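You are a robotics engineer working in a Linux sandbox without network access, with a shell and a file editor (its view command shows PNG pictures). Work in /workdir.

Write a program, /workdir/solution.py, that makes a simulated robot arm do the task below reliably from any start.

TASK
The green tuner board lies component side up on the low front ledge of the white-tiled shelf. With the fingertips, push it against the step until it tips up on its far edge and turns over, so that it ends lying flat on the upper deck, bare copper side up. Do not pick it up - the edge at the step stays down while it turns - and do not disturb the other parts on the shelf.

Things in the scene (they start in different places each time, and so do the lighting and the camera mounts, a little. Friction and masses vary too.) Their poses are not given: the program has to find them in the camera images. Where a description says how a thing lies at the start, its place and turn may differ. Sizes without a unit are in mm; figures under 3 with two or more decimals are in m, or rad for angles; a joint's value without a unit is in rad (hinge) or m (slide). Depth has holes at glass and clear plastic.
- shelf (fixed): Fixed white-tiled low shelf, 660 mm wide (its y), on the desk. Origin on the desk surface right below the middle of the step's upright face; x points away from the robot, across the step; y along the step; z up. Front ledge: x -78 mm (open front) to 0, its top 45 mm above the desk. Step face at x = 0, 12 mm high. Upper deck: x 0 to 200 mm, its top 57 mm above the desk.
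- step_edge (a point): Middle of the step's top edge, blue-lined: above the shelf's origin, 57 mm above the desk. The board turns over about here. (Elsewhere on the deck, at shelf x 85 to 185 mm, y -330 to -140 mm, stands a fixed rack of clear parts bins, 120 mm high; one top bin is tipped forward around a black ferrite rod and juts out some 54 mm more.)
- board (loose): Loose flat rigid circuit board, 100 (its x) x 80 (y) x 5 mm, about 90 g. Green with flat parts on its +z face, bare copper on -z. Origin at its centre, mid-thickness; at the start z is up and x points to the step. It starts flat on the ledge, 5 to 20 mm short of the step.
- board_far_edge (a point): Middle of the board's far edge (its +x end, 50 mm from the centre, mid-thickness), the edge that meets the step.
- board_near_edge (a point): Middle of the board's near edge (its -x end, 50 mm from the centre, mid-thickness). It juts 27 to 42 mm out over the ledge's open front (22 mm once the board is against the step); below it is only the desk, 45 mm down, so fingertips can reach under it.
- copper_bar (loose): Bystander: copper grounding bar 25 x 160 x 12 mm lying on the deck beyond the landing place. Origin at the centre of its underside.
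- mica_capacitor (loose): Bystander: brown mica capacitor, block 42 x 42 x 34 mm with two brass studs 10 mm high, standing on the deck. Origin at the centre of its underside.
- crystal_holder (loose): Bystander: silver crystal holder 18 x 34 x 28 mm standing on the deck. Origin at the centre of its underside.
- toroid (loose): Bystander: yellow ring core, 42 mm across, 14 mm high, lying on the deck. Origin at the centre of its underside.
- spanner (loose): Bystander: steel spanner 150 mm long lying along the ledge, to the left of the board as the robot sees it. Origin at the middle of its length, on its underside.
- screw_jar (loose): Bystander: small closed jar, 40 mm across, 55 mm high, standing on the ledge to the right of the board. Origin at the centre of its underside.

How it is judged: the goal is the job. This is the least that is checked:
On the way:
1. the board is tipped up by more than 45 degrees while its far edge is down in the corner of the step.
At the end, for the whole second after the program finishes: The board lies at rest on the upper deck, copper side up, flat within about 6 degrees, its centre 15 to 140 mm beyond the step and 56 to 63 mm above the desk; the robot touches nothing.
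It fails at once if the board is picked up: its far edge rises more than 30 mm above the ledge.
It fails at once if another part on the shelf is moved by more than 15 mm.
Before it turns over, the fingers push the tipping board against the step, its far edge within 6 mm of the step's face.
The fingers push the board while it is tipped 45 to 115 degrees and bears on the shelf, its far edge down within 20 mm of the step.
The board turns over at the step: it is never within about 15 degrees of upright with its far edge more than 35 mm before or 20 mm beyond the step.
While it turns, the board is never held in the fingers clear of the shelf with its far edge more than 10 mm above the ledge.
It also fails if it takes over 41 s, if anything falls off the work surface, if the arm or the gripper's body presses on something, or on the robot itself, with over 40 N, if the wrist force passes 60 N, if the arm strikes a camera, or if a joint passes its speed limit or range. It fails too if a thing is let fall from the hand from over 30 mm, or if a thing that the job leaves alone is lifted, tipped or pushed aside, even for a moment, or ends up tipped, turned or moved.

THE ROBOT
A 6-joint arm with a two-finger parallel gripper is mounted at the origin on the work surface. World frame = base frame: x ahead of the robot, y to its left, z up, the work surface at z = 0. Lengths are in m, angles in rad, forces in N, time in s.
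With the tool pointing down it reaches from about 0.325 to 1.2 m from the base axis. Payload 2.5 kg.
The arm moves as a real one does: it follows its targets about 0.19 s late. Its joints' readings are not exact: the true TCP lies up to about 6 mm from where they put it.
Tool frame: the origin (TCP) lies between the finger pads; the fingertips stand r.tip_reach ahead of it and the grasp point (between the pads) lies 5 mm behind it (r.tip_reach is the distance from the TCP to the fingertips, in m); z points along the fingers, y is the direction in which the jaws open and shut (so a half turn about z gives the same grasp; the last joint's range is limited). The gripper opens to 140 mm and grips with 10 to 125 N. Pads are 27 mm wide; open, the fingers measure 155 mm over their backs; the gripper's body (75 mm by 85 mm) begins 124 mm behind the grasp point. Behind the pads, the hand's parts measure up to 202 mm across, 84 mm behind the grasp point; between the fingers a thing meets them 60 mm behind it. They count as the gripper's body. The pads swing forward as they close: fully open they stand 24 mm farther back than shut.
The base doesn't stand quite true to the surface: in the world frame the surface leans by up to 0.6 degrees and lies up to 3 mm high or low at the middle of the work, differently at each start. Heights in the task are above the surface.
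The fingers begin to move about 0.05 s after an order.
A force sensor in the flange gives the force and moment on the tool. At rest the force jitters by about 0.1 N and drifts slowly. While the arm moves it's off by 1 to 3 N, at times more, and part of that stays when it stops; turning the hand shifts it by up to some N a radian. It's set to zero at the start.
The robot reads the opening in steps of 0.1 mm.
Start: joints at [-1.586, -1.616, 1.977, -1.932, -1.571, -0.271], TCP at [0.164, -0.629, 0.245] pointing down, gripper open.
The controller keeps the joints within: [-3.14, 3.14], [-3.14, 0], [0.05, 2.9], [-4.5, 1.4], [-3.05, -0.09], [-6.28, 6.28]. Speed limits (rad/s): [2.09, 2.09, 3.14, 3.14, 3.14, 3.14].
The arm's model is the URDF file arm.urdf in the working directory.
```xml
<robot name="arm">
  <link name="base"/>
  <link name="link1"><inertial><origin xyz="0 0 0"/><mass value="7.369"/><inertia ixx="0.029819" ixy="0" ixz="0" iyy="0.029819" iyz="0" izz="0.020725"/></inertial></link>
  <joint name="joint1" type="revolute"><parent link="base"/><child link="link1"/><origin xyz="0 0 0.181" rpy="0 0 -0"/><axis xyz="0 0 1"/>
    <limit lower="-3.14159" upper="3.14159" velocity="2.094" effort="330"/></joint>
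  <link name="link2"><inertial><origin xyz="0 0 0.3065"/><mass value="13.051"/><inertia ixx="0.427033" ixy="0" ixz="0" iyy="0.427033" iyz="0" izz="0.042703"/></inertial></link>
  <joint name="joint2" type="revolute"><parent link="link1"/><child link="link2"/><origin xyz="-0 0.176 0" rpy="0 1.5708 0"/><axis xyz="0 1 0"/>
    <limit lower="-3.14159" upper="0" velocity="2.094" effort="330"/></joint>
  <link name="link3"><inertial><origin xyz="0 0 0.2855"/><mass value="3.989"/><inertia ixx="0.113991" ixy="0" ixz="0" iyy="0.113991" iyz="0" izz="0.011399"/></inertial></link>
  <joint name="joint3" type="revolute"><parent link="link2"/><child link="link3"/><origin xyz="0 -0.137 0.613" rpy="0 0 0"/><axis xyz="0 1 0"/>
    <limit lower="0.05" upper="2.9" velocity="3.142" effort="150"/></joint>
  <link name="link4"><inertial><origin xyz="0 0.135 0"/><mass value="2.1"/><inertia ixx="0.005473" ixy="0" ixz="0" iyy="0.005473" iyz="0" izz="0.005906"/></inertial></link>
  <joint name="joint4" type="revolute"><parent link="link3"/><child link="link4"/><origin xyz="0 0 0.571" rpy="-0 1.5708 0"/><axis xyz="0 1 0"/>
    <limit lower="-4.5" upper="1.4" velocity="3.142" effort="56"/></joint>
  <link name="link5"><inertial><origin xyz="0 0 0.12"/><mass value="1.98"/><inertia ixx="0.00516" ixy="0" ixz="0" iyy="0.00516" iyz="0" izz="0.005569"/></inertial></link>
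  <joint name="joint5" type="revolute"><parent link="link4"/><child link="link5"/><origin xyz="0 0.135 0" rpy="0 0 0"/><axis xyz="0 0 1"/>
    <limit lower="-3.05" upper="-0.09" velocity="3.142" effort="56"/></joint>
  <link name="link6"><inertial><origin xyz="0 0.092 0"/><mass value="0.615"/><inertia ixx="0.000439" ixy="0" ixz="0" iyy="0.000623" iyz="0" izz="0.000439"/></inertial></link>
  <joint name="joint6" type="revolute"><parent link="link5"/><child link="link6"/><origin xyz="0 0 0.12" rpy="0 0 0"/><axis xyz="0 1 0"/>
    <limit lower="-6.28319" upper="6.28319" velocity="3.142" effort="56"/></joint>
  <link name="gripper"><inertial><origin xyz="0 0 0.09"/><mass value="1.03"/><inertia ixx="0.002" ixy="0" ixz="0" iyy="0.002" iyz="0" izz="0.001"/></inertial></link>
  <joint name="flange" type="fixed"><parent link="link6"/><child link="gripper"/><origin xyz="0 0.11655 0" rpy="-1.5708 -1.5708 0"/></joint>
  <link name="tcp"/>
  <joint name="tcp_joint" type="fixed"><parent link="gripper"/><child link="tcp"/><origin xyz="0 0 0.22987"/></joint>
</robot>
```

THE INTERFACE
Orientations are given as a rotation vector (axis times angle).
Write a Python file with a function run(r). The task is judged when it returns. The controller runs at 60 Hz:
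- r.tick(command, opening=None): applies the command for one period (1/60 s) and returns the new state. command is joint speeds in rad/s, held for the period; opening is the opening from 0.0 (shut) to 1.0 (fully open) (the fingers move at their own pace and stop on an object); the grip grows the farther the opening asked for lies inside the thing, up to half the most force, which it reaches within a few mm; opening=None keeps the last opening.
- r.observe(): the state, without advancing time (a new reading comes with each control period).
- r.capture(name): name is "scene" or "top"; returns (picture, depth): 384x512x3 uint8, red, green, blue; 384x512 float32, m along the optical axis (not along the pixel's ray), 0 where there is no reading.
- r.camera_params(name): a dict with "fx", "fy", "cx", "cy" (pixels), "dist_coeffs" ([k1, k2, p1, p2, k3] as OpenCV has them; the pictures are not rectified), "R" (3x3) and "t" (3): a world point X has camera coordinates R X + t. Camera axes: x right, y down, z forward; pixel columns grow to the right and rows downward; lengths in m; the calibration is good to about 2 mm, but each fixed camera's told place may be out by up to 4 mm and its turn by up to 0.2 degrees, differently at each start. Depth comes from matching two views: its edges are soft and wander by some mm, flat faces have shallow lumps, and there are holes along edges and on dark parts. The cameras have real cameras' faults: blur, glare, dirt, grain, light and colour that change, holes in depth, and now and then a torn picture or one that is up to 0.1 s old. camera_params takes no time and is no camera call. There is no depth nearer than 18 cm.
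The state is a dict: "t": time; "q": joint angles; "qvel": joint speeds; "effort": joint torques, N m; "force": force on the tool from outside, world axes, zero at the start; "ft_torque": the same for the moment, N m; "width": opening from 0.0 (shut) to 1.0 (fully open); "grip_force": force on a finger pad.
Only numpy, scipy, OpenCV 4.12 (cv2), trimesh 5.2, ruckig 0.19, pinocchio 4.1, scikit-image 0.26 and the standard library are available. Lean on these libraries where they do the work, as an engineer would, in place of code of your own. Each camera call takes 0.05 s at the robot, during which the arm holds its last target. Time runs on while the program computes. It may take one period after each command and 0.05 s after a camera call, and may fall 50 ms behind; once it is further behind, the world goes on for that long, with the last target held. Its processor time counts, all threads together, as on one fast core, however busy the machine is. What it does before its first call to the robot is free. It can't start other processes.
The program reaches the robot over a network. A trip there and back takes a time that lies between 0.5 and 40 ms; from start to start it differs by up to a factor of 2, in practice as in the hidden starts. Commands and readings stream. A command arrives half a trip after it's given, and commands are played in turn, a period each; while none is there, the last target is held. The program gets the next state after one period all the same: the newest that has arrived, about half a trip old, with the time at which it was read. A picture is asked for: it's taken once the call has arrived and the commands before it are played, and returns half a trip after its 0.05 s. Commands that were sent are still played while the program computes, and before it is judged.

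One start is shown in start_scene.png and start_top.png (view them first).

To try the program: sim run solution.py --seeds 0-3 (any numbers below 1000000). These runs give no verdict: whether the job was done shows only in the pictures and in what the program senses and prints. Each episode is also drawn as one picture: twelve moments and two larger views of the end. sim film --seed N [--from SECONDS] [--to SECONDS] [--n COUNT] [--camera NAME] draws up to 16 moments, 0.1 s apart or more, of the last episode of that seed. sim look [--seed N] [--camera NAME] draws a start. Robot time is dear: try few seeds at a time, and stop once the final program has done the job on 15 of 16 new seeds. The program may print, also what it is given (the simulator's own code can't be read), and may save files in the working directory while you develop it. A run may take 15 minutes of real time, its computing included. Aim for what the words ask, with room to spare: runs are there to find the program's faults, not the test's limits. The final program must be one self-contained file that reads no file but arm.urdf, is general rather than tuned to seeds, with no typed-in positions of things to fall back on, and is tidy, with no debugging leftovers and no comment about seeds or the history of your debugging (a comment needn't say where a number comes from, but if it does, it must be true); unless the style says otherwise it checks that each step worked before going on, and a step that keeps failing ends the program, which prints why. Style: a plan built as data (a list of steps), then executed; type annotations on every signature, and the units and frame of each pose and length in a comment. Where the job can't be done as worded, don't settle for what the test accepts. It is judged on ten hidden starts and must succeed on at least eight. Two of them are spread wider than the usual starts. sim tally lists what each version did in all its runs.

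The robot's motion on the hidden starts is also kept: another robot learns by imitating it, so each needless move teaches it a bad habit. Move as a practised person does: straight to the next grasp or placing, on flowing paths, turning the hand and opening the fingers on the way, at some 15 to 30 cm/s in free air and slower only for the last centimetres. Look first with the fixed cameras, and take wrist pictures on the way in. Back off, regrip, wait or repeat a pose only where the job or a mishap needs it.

View /workdir/start_scene.png

View /workdir/start_top.png

```bash
cd /workdir; ls -la; cat arm.urdf | head -80; sim --help; nproc
```

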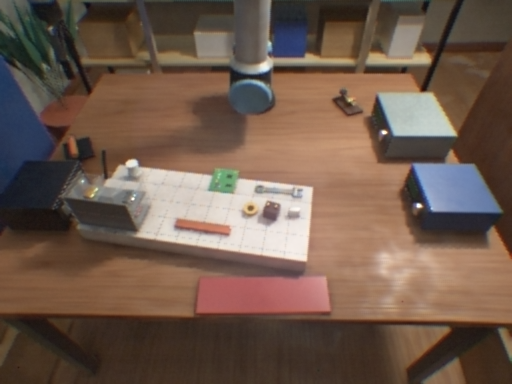

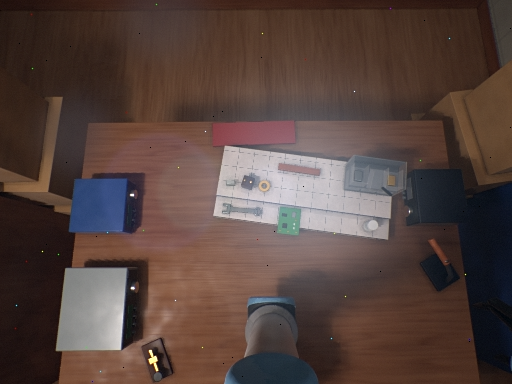

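```text
total 480
drwxr-xr-x  3 agent agent   4096 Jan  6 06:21 .
drwxr-xr-x 23 root  root    4096 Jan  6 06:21 ..
-rw-r--r--  1 agent agent   2862 Jan  1  1970 arm.urdf
drwxr-xr-x  2 agent agent   4096 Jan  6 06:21 pics
-rw-r--r--  1 agent agent 221786 Jan  1  1970 start_scene.png
-rw-r--r--  1 agent agent 246437 Jan  1  1970 start_top.png
<robot name="arm">
  <link name="base"/>
  <link name="link1"><inertial><origin xyz="0 0 0"/><mass value="7.369"/><inertia ixx="0.029819" ixy="0" ixz="0" iyy="0.029819" iyz="0" izz="0.020725"/></inertial></link>
  <joint name="joint1" type="revolute"><parent link="base"/><child link="link1"/><origin xyz="0 0 0.181" rpy="0 0 -0"/><axis xyz="0 0 1"/>
    <limit lower="-3.14159" upper="3.14159" velocity="2.094" effort="330"/></joint>
  <link name="link2"><inertial><origin xyz="0 0 0.3065"/><mass value="13.051"/><inertia ixx="0.427033" ixy="0" ixz="0" iyy="0.427033" iyz="0" izz="0.042703"/></inertial></link>
  <joint name="joint2" type="revolute"><parent link="link1"/><child link="link2"/><origin xyz="-0 0.176 0" rpy="0 1.5708 0"/><axis xyz="0 1 0"/>
    <limit lower="-3.14159" upper="0" velocity="2.094" effort="330"/></joint>
  <link name="link3"><inertial><origin xyz="0 0 0.2855"/><mass value="3.989"/><inertia ixx="0.113991" ixy="0" ixz="0" iyy="0.113991" iyz="0" izz="0.011399"/></inertial></link>
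  <joint name="joint3" type="revolute"><parent link="link2"/><child link="link3"/><origin xyz="0 -0.137 0.613" rpy="0 0 0"/><axis xyz="0 1 0"/>
    <limit lower="0.05" upper="2.9" velocity="3.142" effort="150"/></joint>
  <link name="link4"><inertial><origin xyz="0 0.135 0"/><mass value="2.1"/><inertia ixx="0.005473" ixy="0" ixz="0" iyy="0.005473" iyz="0" izz="0.005906"/></inertial></link>
  <joint name="joint4" type="revolute"><parent link="link3"/><child link="link4"/><origin xyz="0 0 0.571" rpy="-0 1.5708 0"/><axis xyz="0 1 0"/>
    <limit lower="-4.5" upper="1.4" velocity="3.142" effort="56"/></joint>
  <link name="link5"><inertial><origin xyz="0 0 0.12"/><mass value="1.98"/><inertia ixx="0.00516" ixy="0" ixz="0" iyy="0.00516" iyz="0" izz="0.005569"/></inertial></link>
  <joint name="joint5" type="revolute"><parent link="link4"/><child link="link5"/><origin xyz="0 0.135 0" rpy="0 0 0"/><axis xyz="0 0 1"/>
    <limit lower="-3.05" upper="-0.09" velocity="3.142" effort="56"/></joint>
  <link name="link6"><inertial><origin xyz="0 0.092 0"/><mass value="0.615"/><inertia ixx="0.000439" ixy="0" ixz="0" iyy="0.000623" iyz="0" izz="0.000439"/></inertial></link>
  <joint name="joint6" type="revolute"><parent link="link5"/><child link="link6"/><origin xyz="0 0 0.12" rpy="0 0 0"/><axis xyz="0 1 0"/>
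    <limit lower="-6.28319" upper="6.28319" velocity="3.142" effort="56"/></joint>
  <link name="gripper"><inertial><origin xyz="0 0 0.09"/><mass value="1.03"/><inertia ixx="0.002" ixy="0" ixz="0" iyy="0.002" iyz="0" izz="0.001"/></inertial></link>
  <joint name="flange" type="fixed"><parent link="link6"/><child link="gripper"/><origin xyz="0 0.11655 0" rpy="-1.5708 -1.5708 0"/></joint>
  <link name="tcp"/>
  <joint name="tcp_joint" type="fixed"><parent link="gripper"/><child link="tcp"/><origin xyz="0 0 0.22987"/></joint>
</robot>usage: sim [-h] {run,look,film,tally} ...

positional arguments:
  {run,look,film,tally}

options:
  -h, --help            show this help message and exit
4
```

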